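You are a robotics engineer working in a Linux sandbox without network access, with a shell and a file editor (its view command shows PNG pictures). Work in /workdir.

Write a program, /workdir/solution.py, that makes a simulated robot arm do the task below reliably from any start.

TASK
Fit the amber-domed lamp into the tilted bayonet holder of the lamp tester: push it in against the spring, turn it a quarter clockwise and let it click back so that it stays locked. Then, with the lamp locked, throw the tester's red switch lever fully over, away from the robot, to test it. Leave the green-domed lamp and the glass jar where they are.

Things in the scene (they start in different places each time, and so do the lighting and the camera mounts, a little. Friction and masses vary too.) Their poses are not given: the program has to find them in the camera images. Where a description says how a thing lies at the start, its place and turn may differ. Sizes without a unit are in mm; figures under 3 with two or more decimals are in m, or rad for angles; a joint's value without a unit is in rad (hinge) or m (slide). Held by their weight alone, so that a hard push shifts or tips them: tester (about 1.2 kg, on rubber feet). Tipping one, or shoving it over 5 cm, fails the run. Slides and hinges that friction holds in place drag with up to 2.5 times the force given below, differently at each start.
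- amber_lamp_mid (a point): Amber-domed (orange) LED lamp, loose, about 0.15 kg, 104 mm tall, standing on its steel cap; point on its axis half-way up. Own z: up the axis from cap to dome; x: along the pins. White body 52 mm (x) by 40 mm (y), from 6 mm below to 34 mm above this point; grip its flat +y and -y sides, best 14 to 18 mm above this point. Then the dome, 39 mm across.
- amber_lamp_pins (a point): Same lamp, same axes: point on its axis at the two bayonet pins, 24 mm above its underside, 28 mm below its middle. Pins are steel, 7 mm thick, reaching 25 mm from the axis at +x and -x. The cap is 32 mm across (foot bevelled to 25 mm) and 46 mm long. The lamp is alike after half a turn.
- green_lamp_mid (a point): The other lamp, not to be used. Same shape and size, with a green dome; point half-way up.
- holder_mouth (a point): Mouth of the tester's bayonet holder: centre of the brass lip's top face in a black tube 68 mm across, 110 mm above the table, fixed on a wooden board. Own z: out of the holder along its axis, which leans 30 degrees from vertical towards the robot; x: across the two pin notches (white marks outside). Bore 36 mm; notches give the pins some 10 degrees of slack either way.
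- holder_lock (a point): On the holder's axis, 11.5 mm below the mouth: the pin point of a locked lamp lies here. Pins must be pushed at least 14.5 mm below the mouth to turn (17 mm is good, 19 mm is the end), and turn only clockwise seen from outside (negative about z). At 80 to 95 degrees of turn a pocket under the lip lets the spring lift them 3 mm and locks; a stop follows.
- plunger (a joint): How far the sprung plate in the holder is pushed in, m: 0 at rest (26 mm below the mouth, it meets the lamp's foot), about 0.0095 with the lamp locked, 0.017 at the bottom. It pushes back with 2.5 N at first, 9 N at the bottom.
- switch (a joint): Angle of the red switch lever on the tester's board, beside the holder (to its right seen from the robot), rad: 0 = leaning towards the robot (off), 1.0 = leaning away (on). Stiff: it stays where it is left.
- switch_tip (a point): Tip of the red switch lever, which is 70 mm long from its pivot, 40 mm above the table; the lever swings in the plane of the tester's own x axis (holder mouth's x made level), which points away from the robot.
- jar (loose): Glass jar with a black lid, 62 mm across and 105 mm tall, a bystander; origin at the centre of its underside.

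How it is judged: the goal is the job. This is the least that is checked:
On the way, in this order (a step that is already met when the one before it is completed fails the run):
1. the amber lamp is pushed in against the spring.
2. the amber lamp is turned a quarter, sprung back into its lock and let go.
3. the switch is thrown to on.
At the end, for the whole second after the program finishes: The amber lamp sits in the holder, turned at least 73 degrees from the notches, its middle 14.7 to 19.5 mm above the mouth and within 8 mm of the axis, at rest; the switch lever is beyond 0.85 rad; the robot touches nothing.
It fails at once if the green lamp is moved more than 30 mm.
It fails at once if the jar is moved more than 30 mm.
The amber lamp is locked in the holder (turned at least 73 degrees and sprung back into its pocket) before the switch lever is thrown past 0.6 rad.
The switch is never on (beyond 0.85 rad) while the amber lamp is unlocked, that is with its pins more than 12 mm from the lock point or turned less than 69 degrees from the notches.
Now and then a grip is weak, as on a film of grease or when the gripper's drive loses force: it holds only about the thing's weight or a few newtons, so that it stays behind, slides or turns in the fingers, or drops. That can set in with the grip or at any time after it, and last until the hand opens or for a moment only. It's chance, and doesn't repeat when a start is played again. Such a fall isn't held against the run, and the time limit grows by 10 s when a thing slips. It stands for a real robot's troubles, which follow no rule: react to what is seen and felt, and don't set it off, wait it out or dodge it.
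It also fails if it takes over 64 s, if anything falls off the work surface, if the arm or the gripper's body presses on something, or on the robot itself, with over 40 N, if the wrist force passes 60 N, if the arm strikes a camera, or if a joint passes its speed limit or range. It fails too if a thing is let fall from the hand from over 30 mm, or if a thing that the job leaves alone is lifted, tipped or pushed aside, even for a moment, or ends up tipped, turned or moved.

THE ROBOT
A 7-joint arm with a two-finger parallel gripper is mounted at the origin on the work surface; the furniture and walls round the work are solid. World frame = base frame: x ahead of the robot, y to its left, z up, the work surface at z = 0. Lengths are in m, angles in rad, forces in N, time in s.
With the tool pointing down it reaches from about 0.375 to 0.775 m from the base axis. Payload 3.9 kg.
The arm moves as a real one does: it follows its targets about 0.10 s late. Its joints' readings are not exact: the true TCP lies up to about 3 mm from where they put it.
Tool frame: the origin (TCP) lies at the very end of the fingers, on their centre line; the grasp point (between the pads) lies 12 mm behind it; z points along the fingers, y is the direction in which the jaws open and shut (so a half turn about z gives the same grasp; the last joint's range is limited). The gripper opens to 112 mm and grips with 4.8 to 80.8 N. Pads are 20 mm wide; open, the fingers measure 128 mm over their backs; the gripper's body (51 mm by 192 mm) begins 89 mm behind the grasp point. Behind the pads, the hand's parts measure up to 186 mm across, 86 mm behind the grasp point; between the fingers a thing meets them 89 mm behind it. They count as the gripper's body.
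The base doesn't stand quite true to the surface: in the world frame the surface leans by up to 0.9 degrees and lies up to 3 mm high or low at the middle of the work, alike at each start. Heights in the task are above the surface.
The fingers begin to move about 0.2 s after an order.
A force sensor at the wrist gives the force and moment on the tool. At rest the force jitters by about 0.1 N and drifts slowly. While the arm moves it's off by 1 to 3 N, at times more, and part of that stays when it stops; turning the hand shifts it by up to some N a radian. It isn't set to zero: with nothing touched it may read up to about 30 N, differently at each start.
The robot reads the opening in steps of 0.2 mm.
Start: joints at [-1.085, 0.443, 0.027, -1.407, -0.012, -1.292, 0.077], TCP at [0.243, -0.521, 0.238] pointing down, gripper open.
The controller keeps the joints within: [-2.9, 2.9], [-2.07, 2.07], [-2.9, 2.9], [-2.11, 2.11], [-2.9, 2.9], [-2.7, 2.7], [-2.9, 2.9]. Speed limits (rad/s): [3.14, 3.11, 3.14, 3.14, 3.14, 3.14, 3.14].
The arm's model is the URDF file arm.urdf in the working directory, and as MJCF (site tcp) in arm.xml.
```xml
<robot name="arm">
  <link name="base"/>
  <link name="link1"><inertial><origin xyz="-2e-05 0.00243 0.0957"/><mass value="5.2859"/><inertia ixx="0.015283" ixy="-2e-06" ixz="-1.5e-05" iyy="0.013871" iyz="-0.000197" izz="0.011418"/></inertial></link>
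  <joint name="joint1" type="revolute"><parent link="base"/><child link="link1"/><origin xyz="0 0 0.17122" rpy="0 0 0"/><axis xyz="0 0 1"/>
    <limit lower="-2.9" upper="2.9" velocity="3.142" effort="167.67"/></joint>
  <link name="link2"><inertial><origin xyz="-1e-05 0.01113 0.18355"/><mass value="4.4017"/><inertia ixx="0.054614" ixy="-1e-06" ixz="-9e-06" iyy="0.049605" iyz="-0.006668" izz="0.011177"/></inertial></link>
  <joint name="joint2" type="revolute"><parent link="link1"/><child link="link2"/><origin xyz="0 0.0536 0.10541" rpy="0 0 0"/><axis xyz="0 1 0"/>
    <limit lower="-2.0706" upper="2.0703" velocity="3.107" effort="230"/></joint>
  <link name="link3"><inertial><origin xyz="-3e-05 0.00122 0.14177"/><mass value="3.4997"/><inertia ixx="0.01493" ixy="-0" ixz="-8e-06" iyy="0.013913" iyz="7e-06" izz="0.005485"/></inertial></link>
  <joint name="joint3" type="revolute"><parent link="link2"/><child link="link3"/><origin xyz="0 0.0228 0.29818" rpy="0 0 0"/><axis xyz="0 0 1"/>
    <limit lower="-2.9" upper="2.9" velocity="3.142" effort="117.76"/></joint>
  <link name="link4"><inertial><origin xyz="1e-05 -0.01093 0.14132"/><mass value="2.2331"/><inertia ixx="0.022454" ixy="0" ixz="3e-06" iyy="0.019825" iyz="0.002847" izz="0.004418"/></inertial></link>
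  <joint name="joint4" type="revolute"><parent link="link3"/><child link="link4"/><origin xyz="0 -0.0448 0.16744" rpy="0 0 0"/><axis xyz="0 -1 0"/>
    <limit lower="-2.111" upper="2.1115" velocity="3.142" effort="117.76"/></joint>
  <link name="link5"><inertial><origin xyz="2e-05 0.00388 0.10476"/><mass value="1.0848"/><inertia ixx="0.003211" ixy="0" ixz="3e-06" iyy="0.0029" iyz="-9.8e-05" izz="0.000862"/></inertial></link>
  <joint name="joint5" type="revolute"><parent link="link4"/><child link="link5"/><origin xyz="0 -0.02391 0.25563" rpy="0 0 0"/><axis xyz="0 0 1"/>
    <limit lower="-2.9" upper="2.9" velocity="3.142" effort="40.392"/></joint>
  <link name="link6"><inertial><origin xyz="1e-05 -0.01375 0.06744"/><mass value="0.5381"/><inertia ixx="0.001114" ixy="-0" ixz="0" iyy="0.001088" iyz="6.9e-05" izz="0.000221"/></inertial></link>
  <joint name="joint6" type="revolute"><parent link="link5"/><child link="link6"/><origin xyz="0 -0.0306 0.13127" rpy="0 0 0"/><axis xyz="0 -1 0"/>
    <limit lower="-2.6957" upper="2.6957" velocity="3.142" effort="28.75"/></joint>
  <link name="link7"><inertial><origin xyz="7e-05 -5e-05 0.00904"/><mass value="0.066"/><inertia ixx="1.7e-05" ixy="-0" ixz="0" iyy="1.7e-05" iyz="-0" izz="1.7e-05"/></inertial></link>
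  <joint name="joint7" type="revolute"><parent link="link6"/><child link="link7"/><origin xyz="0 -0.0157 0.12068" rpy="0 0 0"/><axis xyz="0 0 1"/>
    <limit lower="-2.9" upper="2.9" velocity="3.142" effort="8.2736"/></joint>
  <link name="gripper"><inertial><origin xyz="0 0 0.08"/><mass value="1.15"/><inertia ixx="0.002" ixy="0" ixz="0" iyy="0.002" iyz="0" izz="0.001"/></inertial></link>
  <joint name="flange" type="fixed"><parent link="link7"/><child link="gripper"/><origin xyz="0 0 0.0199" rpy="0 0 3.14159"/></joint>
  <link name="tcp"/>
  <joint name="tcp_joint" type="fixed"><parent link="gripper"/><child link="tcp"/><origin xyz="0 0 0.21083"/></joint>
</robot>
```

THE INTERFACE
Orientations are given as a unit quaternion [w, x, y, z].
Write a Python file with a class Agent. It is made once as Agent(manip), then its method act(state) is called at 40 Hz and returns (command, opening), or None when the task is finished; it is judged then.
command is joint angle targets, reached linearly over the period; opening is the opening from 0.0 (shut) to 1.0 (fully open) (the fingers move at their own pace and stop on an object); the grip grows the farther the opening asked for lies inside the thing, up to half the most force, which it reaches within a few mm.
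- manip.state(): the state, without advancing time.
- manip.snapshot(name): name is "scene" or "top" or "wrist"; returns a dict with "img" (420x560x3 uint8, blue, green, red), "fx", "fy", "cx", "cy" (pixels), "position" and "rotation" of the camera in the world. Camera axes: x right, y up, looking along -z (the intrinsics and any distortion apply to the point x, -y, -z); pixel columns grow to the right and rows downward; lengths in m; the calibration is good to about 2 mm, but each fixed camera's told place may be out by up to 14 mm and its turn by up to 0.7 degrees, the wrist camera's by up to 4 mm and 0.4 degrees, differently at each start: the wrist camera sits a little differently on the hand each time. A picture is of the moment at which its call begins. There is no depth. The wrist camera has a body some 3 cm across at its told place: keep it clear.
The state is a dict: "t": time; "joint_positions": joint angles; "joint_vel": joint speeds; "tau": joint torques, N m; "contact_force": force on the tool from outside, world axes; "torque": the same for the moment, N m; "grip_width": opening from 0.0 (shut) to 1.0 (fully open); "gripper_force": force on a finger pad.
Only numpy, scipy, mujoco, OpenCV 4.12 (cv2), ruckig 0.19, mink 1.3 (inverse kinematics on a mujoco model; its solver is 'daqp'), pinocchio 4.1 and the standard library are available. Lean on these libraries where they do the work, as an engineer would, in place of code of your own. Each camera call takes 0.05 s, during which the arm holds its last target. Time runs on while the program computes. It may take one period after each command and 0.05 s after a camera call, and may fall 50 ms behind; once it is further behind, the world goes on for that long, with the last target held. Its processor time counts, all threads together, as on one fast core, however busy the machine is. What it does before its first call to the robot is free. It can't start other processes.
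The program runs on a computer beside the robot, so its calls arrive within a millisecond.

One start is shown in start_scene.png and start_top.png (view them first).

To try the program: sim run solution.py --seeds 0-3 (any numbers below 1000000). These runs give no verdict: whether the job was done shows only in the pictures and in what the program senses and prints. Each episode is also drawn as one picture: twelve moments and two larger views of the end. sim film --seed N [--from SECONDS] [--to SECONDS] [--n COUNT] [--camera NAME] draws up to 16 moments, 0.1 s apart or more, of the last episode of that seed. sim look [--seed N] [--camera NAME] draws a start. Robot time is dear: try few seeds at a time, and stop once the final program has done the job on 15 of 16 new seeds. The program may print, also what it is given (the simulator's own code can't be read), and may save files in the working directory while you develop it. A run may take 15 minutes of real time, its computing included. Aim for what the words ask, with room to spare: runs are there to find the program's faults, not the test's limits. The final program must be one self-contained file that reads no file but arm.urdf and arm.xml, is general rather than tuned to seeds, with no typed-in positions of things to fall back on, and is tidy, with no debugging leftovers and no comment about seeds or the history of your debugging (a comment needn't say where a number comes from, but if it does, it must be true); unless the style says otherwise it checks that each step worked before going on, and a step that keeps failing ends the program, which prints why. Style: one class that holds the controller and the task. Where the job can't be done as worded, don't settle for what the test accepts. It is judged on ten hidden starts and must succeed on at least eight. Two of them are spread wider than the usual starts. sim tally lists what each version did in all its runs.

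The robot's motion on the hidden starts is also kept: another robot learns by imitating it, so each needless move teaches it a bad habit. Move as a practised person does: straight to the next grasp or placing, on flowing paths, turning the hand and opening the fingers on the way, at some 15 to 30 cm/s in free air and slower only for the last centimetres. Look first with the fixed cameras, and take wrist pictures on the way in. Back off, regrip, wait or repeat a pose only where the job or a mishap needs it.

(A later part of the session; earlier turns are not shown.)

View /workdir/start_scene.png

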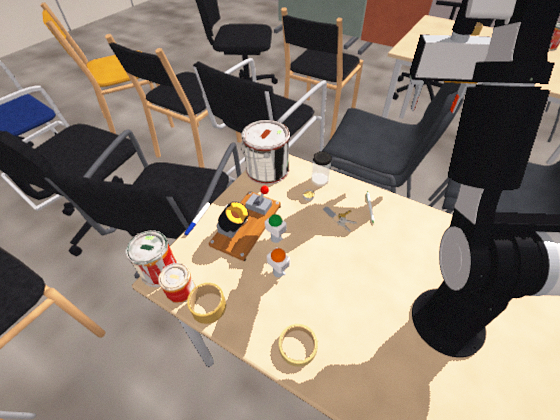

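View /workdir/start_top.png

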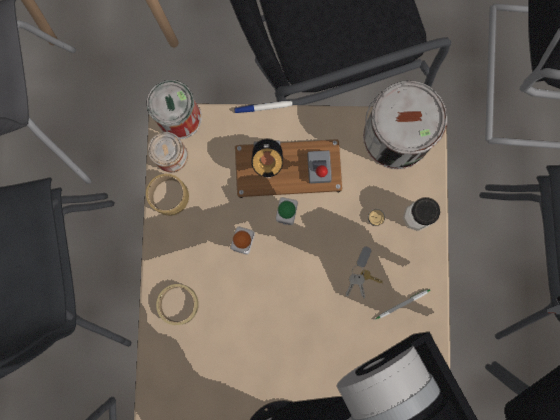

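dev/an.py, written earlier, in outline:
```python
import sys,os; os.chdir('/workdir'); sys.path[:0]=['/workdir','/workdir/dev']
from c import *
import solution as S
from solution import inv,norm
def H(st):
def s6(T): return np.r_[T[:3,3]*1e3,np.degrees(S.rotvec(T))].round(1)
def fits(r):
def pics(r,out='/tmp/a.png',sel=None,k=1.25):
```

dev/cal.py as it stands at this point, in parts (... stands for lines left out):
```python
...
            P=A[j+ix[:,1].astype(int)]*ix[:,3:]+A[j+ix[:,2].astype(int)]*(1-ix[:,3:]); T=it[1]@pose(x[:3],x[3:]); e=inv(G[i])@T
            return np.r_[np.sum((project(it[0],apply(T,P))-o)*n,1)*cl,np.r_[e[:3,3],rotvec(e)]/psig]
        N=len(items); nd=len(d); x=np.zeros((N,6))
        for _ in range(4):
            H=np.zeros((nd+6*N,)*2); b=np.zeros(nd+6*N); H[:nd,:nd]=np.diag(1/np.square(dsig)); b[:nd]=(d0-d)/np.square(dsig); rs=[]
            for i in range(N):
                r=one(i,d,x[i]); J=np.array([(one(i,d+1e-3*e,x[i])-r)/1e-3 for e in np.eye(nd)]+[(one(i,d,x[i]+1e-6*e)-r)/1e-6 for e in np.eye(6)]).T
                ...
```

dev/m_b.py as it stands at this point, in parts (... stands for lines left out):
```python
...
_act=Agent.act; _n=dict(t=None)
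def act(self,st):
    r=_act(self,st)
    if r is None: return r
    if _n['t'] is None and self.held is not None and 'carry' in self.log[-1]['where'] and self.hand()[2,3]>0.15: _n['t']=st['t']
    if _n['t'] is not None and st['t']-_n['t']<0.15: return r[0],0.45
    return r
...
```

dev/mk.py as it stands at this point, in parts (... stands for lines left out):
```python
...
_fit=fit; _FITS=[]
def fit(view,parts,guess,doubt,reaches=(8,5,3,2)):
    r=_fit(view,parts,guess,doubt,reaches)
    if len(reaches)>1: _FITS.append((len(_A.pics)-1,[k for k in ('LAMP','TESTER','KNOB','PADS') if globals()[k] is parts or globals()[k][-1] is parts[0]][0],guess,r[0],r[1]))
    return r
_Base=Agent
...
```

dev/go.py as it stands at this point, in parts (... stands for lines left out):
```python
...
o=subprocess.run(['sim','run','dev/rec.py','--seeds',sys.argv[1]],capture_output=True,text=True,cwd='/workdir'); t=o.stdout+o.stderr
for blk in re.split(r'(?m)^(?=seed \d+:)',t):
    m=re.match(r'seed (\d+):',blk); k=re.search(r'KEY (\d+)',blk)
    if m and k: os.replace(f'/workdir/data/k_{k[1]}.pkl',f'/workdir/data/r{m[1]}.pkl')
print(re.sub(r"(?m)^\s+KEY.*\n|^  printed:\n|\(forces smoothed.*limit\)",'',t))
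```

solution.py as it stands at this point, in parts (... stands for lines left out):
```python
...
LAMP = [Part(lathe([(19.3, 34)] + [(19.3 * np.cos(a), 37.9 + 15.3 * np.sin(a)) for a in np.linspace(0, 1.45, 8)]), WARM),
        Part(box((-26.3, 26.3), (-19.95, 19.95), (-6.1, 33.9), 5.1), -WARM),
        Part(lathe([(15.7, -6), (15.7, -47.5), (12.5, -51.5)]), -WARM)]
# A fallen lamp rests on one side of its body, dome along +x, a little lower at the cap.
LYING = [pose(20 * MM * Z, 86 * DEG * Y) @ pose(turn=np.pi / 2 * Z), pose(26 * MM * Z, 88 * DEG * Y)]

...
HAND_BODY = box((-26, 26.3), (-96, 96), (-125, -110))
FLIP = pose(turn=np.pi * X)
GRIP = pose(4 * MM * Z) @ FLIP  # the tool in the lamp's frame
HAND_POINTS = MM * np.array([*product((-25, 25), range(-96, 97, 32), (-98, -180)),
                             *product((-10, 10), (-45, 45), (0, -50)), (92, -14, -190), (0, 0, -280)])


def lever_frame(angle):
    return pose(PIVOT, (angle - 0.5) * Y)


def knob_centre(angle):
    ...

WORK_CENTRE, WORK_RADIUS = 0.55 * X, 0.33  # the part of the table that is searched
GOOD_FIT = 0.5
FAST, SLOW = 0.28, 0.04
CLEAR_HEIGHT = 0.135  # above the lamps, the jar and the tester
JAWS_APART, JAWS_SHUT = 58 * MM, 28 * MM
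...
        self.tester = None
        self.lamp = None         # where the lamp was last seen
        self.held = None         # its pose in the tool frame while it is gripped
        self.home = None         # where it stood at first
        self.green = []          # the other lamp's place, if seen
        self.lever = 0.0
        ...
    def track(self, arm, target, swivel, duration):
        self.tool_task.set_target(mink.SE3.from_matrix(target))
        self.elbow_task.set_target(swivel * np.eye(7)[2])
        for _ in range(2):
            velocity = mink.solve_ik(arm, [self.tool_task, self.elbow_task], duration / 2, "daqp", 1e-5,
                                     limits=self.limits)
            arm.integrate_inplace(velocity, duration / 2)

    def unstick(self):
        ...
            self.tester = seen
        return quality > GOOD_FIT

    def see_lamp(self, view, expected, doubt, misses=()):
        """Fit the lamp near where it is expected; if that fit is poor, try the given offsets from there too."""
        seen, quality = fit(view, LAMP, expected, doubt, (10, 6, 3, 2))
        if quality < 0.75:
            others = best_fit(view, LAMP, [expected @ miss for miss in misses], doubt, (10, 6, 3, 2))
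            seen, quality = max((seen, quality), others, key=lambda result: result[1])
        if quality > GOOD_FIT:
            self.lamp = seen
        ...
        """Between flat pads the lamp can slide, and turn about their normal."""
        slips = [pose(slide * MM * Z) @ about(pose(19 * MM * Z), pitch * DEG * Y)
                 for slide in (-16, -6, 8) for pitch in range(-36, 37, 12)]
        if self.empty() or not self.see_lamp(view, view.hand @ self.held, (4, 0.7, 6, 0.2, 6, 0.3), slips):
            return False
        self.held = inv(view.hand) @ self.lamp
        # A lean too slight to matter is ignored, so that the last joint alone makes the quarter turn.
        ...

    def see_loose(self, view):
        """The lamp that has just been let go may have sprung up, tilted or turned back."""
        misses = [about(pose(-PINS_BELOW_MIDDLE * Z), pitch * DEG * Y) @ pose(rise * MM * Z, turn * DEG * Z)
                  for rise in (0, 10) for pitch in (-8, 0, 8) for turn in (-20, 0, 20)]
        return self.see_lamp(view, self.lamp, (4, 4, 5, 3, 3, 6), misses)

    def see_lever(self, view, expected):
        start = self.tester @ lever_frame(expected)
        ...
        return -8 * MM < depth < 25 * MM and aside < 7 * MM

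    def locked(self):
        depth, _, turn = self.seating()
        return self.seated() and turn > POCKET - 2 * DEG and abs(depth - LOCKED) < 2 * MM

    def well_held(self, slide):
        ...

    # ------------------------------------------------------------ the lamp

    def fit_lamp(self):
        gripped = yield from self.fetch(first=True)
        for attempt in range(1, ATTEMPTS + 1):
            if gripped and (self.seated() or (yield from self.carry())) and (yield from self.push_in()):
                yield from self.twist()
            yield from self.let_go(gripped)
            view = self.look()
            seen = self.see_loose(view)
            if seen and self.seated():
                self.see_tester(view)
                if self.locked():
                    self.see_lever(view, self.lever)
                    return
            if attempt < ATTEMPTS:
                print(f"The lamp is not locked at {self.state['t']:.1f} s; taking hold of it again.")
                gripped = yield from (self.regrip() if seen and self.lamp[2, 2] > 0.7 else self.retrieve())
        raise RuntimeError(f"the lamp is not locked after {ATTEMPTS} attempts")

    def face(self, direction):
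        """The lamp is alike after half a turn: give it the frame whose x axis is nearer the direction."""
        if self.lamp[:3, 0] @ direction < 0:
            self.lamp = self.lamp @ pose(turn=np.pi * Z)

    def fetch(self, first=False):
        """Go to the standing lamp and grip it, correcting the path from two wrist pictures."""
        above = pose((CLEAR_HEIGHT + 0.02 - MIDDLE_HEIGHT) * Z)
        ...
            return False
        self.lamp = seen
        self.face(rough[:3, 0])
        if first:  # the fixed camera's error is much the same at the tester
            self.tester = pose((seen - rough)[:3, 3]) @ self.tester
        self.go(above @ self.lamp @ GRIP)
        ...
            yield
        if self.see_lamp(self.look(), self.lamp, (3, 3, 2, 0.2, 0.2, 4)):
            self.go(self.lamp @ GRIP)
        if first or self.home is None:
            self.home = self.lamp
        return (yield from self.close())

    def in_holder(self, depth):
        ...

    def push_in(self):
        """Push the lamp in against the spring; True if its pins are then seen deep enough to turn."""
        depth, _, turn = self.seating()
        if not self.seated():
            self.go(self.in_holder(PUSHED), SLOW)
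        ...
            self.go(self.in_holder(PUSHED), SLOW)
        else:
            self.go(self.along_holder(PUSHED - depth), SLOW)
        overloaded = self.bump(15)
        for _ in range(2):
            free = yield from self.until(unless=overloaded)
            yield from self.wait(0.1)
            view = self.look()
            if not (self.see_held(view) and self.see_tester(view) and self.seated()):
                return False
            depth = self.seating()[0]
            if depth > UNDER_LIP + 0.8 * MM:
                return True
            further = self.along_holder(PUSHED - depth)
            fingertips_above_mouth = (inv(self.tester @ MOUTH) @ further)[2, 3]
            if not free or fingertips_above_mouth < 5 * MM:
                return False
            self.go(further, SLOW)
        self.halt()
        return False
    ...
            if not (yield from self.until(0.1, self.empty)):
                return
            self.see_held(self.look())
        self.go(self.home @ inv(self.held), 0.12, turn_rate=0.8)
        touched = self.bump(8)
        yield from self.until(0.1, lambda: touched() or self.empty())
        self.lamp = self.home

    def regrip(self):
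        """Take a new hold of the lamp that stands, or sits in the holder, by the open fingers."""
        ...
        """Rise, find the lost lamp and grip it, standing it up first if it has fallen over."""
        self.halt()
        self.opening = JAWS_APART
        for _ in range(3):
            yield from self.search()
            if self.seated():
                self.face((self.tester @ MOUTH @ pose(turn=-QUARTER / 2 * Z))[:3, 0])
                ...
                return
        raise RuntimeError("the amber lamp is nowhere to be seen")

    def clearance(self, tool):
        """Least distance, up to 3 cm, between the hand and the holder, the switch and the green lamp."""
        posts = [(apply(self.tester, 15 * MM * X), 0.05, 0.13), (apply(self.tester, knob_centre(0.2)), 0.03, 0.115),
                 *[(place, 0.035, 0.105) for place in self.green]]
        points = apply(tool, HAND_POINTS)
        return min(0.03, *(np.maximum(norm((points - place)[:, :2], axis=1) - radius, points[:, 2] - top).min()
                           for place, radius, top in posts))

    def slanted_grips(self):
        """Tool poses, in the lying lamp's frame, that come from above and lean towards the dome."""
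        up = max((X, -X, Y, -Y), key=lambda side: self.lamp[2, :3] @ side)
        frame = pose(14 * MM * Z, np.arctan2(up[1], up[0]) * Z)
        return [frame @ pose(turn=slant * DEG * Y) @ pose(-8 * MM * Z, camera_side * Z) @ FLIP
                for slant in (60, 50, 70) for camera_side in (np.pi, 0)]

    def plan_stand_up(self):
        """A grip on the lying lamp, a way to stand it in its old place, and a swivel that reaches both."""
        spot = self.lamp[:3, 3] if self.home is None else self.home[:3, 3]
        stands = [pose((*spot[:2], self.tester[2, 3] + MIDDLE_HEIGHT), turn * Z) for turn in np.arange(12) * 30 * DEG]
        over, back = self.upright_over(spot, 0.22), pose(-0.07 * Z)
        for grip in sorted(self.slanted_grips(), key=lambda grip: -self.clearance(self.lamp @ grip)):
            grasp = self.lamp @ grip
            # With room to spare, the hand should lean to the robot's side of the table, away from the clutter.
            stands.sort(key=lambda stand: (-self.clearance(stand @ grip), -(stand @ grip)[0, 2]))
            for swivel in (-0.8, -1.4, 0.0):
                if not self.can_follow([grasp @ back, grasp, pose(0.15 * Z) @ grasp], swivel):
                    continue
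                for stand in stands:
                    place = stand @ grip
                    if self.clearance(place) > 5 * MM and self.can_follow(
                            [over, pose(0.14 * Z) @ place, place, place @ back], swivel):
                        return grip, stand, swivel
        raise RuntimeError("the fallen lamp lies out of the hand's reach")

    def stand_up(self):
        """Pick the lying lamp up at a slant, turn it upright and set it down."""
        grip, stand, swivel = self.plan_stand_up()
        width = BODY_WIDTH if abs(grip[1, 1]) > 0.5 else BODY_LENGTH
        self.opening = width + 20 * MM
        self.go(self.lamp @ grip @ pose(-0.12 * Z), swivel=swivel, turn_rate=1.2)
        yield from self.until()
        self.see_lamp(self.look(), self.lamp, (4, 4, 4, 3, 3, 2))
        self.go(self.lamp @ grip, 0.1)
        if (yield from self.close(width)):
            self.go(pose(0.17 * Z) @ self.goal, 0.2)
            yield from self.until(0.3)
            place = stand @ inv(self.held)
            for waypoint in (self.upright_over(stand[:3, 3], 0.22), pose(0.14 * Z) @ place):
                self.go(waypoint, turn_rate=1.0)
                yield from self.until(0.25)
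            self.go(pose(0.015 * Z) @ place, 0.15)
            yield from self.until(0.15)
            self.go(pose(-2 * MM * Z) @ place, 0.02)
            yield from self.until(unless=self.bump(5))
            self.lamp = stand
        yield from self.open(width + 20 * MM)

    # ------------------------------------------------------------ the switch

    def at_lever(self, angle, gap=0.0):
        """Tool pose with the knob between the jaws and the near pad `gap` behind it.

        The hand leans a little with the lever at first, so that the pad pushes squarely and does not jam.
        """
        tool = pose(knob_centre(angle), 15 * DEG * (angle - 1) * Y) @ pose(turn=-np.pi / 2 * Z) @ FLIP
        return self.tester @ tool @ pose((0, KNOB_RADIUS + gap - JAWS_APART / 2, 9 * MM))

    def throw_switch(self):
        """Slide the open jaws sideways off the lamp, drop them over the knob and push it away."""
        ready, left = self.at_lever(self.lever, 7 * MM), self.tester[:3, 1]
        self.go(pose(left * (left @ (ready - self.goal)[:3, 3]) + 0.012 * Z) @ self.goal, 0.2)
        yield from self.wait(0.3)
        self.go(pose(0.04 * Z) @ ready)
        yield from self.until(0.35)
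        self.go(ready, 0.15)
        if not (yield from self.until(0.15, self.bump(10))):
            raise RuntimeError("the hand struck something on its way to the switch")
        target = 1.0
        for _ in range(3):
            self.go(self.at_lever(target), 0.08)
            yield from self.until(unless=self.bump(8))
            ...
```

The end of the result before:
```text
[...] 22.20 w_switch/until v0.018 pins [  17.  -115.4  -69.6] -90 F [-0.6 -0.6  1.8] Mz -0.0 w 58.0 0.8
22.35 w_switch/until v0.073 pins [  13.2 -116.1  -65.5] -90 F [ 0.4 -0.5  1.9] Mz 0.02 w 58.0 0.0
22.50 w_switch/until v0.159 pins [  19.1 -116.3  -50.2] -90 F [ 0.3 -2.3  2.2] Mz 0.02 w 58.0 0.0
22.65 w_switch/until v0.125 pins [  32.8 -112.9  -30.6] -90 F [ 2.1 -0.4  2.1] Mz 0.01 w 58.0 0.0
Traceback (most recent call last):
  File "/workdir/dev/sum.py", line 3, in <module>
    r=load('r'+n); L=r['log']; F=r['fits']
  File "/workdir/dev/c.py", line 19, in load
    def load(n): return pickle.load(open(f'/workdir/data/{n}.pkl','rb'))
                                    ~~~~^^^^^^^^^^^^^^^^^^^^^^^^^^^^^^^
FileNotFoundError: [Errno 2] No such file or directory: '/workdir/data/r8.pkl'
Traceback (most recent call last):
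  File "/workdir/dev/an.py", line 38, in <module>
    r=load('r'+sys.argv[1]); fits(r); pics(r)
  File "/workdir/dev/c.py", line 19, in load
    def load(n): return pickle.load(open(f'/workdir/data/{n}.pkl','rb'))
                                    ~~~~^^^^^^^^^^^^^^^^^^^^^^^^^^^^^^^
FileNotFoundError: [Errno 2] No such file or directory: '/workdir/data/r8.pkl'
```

```bash
cd /workdir; sim film --seed 8 --from 4.6 --to 25.2 --n 16 --camera wrist;  sim film --seed 8 --from 4.6 --to 25.2 --n 16 --camera top; python -c "
import sys; sys.path.insert(0,'dev')
from an import *
pics(load('r7'),'/tmp/a.png',[15,16,17,18],2)"; ls -t pics | head -2
```

View /tmp/a.png

```text
picture: /workdir/pics/part_0_8.png
picture: /workdir/pics/part_1_8.png
part_1_8.png
part_0_8.png
```

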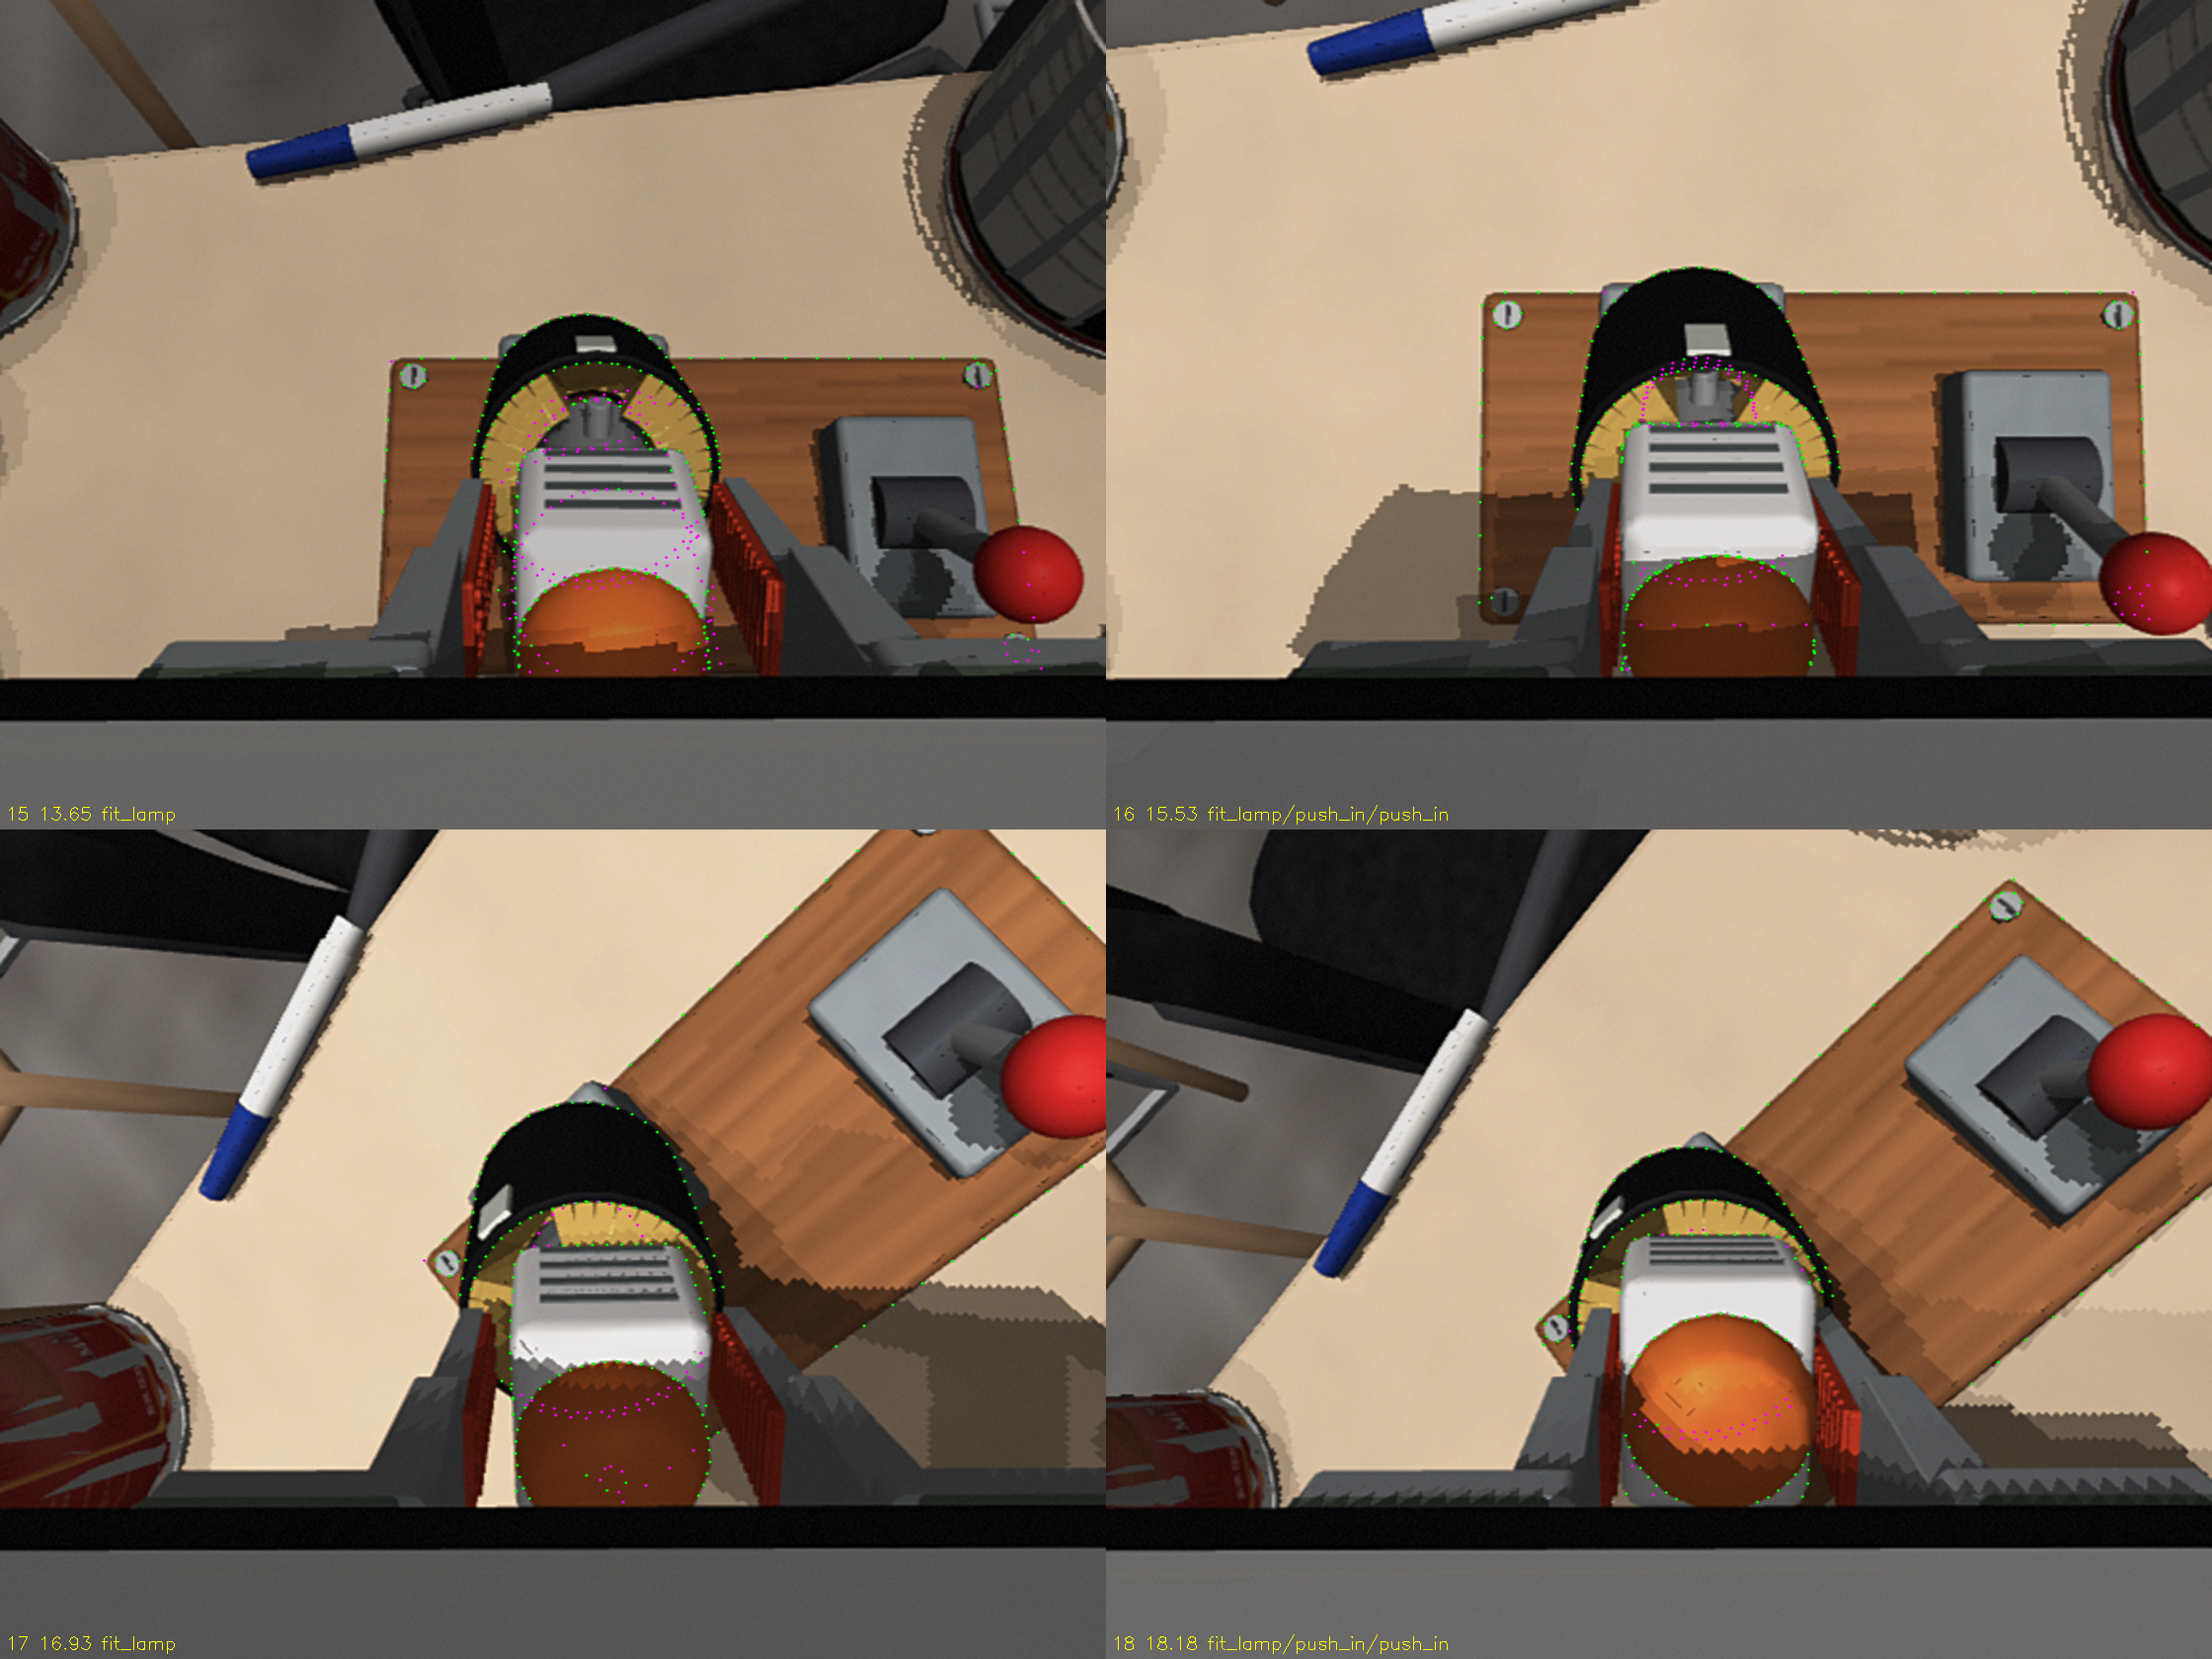

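View /workdir/pics/part_0_8.png

View /workdir/pics/part_1_8.png

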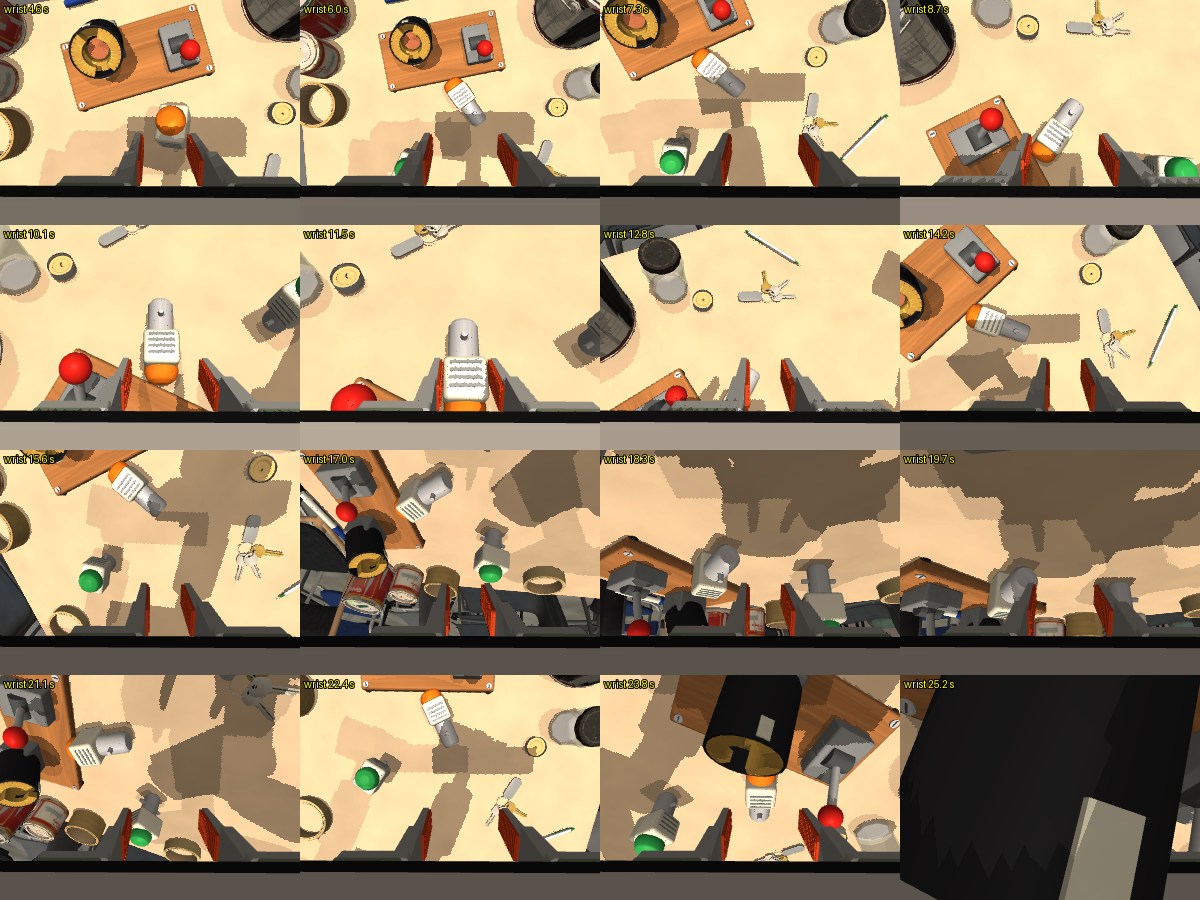

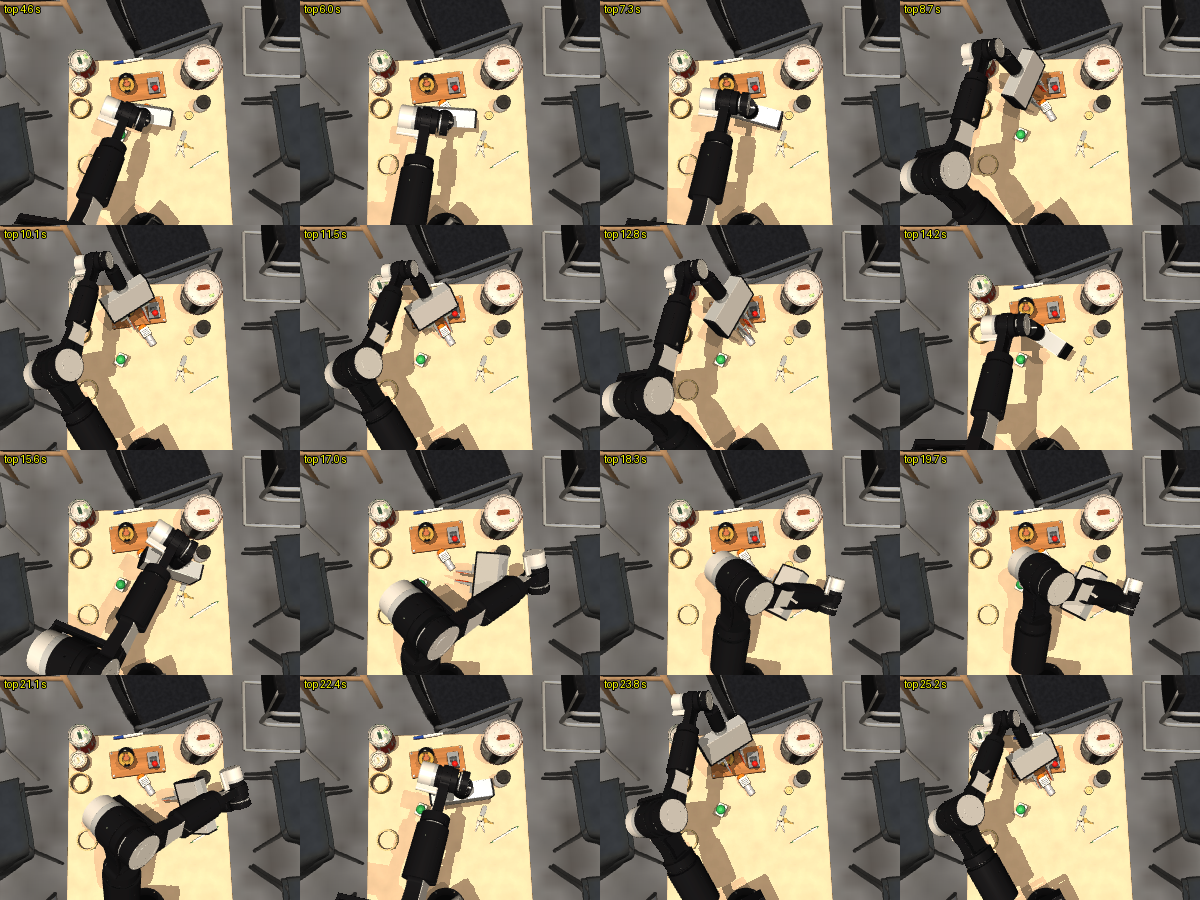

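```bash
cd /workdir; python - <<'E'
s=open('solution.py').read()
def rep(a,b,n=1):
    global s
    assert s.count(a)>=1,a
    s=s.replace(a,b)
def between(a,b,new):
    global s
    i=s.index(a); j=s.index(b,i); s=s[:i]+new+s[j:]
between("HAND_POINTS =","\n\ndef lever_frame",'''# Room taken by the open fingers, the hand's body and the camera: centres and half sizes of boxes.
HAND_ROOM = MM * np.array([[(0, 0, -20), (10, 45, 20)], [(0, 0, -70), (11, 56, 30)],
                           [(0, 0, -155), (26, 96, 57)], [(60, -14, -190), (36, 20, 20)]])
''')
rep('''    def see_lamp(self, view, expected, doubt, misses=()):
        """Fit the lamp near where it is expected; if that fit is poor, try the given offsets from there too."""
        seen, quality = fit(view, LAMP, expected, doubt, (10, 6, 3, 2))
        if quality < 0.75:
            others = best_fit(view, LAMP, [expected @ miss for miss in misses], doubt, (10, 6, 3, 2))
''','''    def see_lamp(self, view, expected, doubt, misses=(), parts=LAMP):
        """Fit the lamp near where it is expected; if that fit is poor, try the given offsets from there too."""
        seen, quality = fit(view, parts, expected, doubt, (10, 6, 3, 2))
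        if quality < 0.75:
            others = best_fit(view, parts, [expected @ miss for miss in misses], doubt, (10, 6, 3, 2))
''')
rep('''        if self.empty() or not self.see_lamp(view, view.hand @ self.held, (4, 0.7, 6, 0.2, 6, 0.3), slips):
''','''        doubt = (4, 0.7, 6, 0.2, 6, 0.3)
        if self.empty() or not self.see_lamp(view, view.hand @ self.held, doubt, slips, LAMP_TOP):
''')
rep('''        misses = [about(pose(-PINS_BELOW_MIDDLE * Z), pitch * DEG * Y) @ pose(rise * MM * Z, turn * DEG * Z)
                  for rise in (0, 10) for pitch in (-8, 0, 8) for turn in (-20, 0, 20)]
        return self.see_lamp(view, self.lamp, (4, 4, 5, 3, 3, 6), misses)
''','''        misses = [about(pose(-35 * MM * Z), pitch * DEG * Y) @ pose(rise * MM * Z, turn * DEG * Z)
                  for rise in (0, 10) for pitch in (-18, -12, -6, 0, 8) for turn in (0, 20)]
        return self.see_lamp(view, self.lamp, (4, 3, 5, 2, 4, 6), misses, LAMP_TOP)
''')
rep("# A fallen lamp rests","LAMP_TOP = LAMP[:2]  # without the cap, which the holder hides\n# A fallen lamp rests")
between("    def fit_lamp(","    def face(",'''    def fit_lamp(self):
        gripped = yield from self.fetch()
        for attempt in range(1, ATTEMPTS + 1):
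            if gripped and (self.seated() or (yield from self.carry())) and (yield from self.push_in()):
                yield from self.twist()
            yield from self.let_go(gripped)
            for settling in (0.0, 0.35):
                yield from self.wait(settling)
                view = self.look()
                seen = self.see_loose(view)
                if seen and self.seated() and self.see_tester(view) and self.locked():
                    self.see_lever(view, self.lever)
                    return
            if attempt < ATTEMPTS:
                print(f"The lamp is not locked at {self.state['t']:.1f} s; taking hold of it again.")
                at_hand = seen and (self.seated() or self.lamp[2, 2] > np.cos(6 * DEG))
                gripped = yield from (self.regrip() if at_hand else self.retrieve())
        raise RuntimeError(f"the lamp is not locked after {ATTEMPTS} attempts")

''')
rep("def fetch(self, first=False):","def fetch(self):")
rep("        if first:  # the fixed","        if self.home is None:  # the fixed")
rep('''        if first or self.home is None:
            self.home = self.lamp
''','''        self.home = self.lamp
''')
rep("# where it stood at first","# where it was picked up standing")
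between("        depth, _, turn = self.seating()\n        if not self.seated():","        for _ in range(2):\n            free",'''        overloaded = self.bump(15)
        if self.seated() and not self.see_held(self.look()):
            return False
        depth, _, turn = self.seating()
        if self.seated() and turn > NOTCH_SLACK:
            self.go(self.along_holder(PUSHED - depth), CREEP)
        else:
            if self.seated():
                self.go(self.in_holder(depth), SLOW, turn_rate=0.4)
                yield from self.until(0.1)
            self.go(self.in_holder(PUSHED - 7 * MM), SLOW)
            if (yield from self.until(0.1, overloaded)):
                self.go(self.in_holder(PUSHED), CREEP)
''')
rep('''        for _ in range(2):
            free = yield from self.until(unless=overloaded)
            yield from self.wait(0.1)
''','''        for _ in range(2):
            yield from self.until(unless=overloaded)
            yield from self.wait(0.075)
''')
rep("            if not free or fingertips","            if overloaded() or fingertips")
rep("self.go(further, SLOW)","self.go(further, CREEP)")
rep("FAST, SLOW = 0.28, 0.04","FAST, SLOW, CREEP = 0.28, 0.05, 0.025")
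rep('''        self.go(self.home @ inv(self.held), 0.12, turn_rate=0.8)
        touched = self.bump(8)
        yield from self.until(0.1, lambda: touched() or self.empty())
        self.lamp = self.home
''','''        yield from self.set_down(self.home)

    def set_down(self, place):
        """Lower the held lamp to a pose on the table, feeling for the table at the end."""
        goal = place @ inv(self.held)
        if self.goal[2, 3] > goal[2, 3] + 15 * MM:
            self.go(pose(12 * MM * Z) @ goal, 0.15, turn_rate=0.8)
            yield from self.until(0.15, self.empty)
        touched = self.bump(6)
        self.go(goal, CREEP, turn_rate=0.8)
        yield from self.until(0.1, lambda: touched() or self.empty())
        self.lamp = place
''')
between("    def clearance(","    # ------------------------------------------------------------ the switch",'''    def clearance(self, tool):
        """Least distance, up to 2 cm, from the hand to the holder, the switch and the green lamp."""
        points = [apply(self.tester, part.points) for part in TESTER[:2]]
        points += [apply(self.tester @ lever_frame(0.0), KNOB[0].points)]
        points += [place * (1, 1, 0) + lathe([(35, 50), (35, 86), (20, 104), (0, 104)]) for place in self.green]
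        local = apply(inv(tool), np.vstack(points))
        return min(0.02, *((np.abs(local - centre) - half).max(axis=1).min() for centre, half in HAND_ROOM))

    def workable(self, tool, swivel):
        """Whether the hand can come down to a pose from above it and leave again, without touching anything."""
        path = [self.upright_over(tool[:3, 3], 0.22), tool @ pose(-0.1 * Z), tool, pose(0.14 * Z) @ tool]
        return (min(self.clearance(tool @ pose(-back * Z)) for back in (0, 0.03, 0.06)) > 6 * MM
                and self.can_follow(path, swivel))

    def open_spot(self):
        """A place near the lamp's old one, well clear of the tester's board and the green lamp."""
        old = (self.lamp if self.home is None else self.home)[:3, 3]
        spots = [old + self.tester[:3, :3] @ (-back, side, 0)
                 for back in (0, 0.03, 0.06) for side in (0, -0.04, 0.04)]

        def room(spot):
            before_board = -apply(inv(self.tester), spot)[0] - 0.02
            return min(0.12, before_board, *(norm((spot - place)[:2]) for place in self.green))

        return max(spots, key=room) * (1, 1, 0) + self.tester[2, 3] * Z

    def plan_stand_up(self):
        """A grip on the lying lamp, a pose to set it down in, and a swivel that reaches both.

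        A grip that slants towards the dome can stand the lamp up. Where there is no room for one, a grip from
        straight above lays it down again in the open.
        """
        up = max((X, -X, Y, -Y), key=lambda side: self.lamp[2, :3] @ side)
        frame = pose(14 * MM * Z, np.arctan2(up[1], up[0]) * Z)
        rest = LYING[int(up[1] == 0)]
        rest = rest if rest[2, :3] @ up > 0 else rest @ pose(turn=np.pi * Z)
        headings = [pose(self.open_spot(), turn * DEG * Z) for turn in range(0, 360, 30)]

        def grip_at(slant, camera_side):
            return frame @ pose(turn=slant * DEG * Y) @ pose(-8 * MM * Z, camera_side * Z) @ FLIP

        for slant, camera_side, swivel in product((60, 70, 90), (np.pi, 0), (-0.8, 0.0)):
            grip = grip_at(slant, camera_side)
            if not self.workable(self.lamp @ grip, swivel):
                continue
            slanted = grip if slant < 90 else grip_at(60, np.pi)
            places = [T @ (pose(MIDDLE_HEIGHT * Z) if slant < 90 else rest) for T in headings]
            # The hand should lean towards the robot's side of the table, which is free of clutter.
            for place in sorted(places, key=lambda place: -(place @ slanted)[0, 2]):
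                if self.workable(place @ slanted, swivel) and (slant < 90 or self.workable(place @ grip, swivel)):
                    return grip, place, swivel
        raise RuntimeError("the fallen lamp lies out of the hand's reach")

    def stand_up(self):
        """Pick the lying lamp up and set it down upright, or else in a better place."""
        grip, place, swivel = self.plan_stand_up()
        width = BODY_WIDTH if abs(grip[1, 1]) > 0.5 else BODY_LENGTH
        self.opening = width + 18 * MM
        self.go(self.upright_over(self.lamp[:3, 3], 0.22), swivel=swivel)
        self.go(self.lamp @ grip @ pose(-0.12 * Z), turn_rate=1.2)
        yield from self.until()
        self.see_lamp(self.look(), self.lamp, (4, 4, 4, 3, 3, 2))
        self.go(self.lamp @ grip @ pose(-0.03 * Z), 0.12)
        yield from self.until(0.15)
        self.go(self.lamp @ grip, CREEP)
        if (yield from self.close(width)):
            for waypoint in (pose(0.17 * Z) @ self.goal, self.upright_over(place[:3, 3], 0.22),
                             pose(0.14 * Z) @ place @ grip):
                self.go(waypoint, 0.2, turn_rate=1.2)
                if not (yield from self.until(0.3, self.empty)):
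                    break
            else:
                yield from self.set_down(place)
        yield from self.open(width + 18 * MM)

''')
rep('''        for _ in range(3):
            yield from self.search()''','''        for _ in range(4):
            yield from self.search()''')
open('solution.py','w').write(s)

s=open('dev/mk.py').read()
a=s.index("        if r is None:\n            s.manip"); b=s.index("        return r\n'''")
s=s[:a]+'''        if not hasattr(s,'f'):
            key=int([c for c in s.pics if c['name']=='top'][0]['position'][0]*1e7); print('KEY',key); s.f=open(f'/workdir/data/k_{key}.pkl','wb'); s.n=[0,0,0,0]
        new=[x[n:] for x,n in zip((s.pics,s.log,_FITS,s.views),s.n)]; s.n=[len(x) for x in (s.pics,s.log,_FITS,s.views)]
        pickle.dump(new,s.f); s.f.flush()
'''+s[b:]
s=s.replace("or globals()[k][-1] is parts[0]","or globals()[k][0] is parts[0]")
open('dev/mk.py','w').write(s)
s=open('dev/go.py').read()
s=s.replace("    if m and k: os.replace(f'/workdir/data/k_{k[1]}.pkl',f'/workdir/data/r{m[1]}.pkl')","""    if m and k:
        import pickle
        fn=f'/workdir/data/k_{k[1]}.pkl'; f=open(fn,'rb'); A=[[],[],[],[]]
        try:
            while 1:
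                for a,b in zip(A,pickle.load(f)): a+=b
        except EOFError: pass
        pickle.dump(dict(zip(('pics','log','fits','views'),A)),open(f'/workdir/data/r{m[1]}.pkl','wb')); os.remove(fn)""")
open('dev/go.py','w').write(s)
E
python dev/go.py 8 dev/m_b.py;  python dev/an.py 8 | tail -n +6 | awk '$5>0.55'; sim film --seed 8 --from 4.6 --n 16 --camera wrist
```

```text
seed 8: ran (8.34 s, 0.12 s of it while the program computed)
  peaks : {'wrist_N': 4.94, 'joint_speed': 0.34}
    The lamp is not locked at 5.5 s; taking hold of it again.
    Giving up at 6.9 s: the fallen lamp lies out of the hand's reach.
seed 8 drawn, picture: /workdir/pics/film_29_8.png
1 run

2 2.05 fit_lamp/fetch LAMP 0.91 d [-0.   0.2  0.5  0.   0.  -0.8] inhand [-12.2 -56.2 116.5   0.    0.5 176.4]
2 2.05 fit_lamp/fetch LAMP 0.93 d [ 0.1  0.1 -0.7 -0.   0.1  2.3] inhand [-12.2 -56.1 116.2  -0.2   0.6 176.5]
3 2.58 fit_lamp/fetch LAMP 0.9 d [ 0.7 -1.4  1.1  0.  -0.  -0.2] inhand [ 0.1  4.3 70.4 -0.3 -0.1  0.5]
4 3.65 fit_lamp/carry LAMP 0.89 d [ 0.9 -0.2  1.2 -0.  -0.   0.1] inhand [ 0.8  0.2 -1.6  0.  -0.  -0. ]
5 3.92 fit_lamp/carry LAMP 0.92 d [ 0.1 -0.   0.1 -0.   0.   0. ] inhand [ 0.9  0.2 -1.7 -0.  -0.  -0. ]
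8 6.88 fit_lamp/retrieve/search LAMP 0.6 d [ 0.3 -0.9  1.9  0.4 -0.2 -0. ] inhand [191.7 -48.6 235.8 112.8 -24.5 114.8]
8 6.88 fit_lamp/retrieve/search LAMP 0.56 d [-0.2 -0.2  0.  -0.   0.  -0. ] inhand [ 192.5  -27.8  234.6 -113.9  -17.6 -120.9]
8 6.88 fit_lamp/retrieve/search LAMP 0.69 d [ 0.1 -5.8  3.6  2.2 -0.3 -0. ] inhand [ 193.3  -30.6  233.9 -118.9  -11.5 -124.4]
8 6.88 fit_lamp/retrieve/search LAMP 0.71 d [-1.9  0.9  0.7 -1.   3.7  0.5] inhand [122.5 -25.6 236.4  -7.2 -96.2  -9.5]
picture: /workdir/pics/part_2_8.png
```

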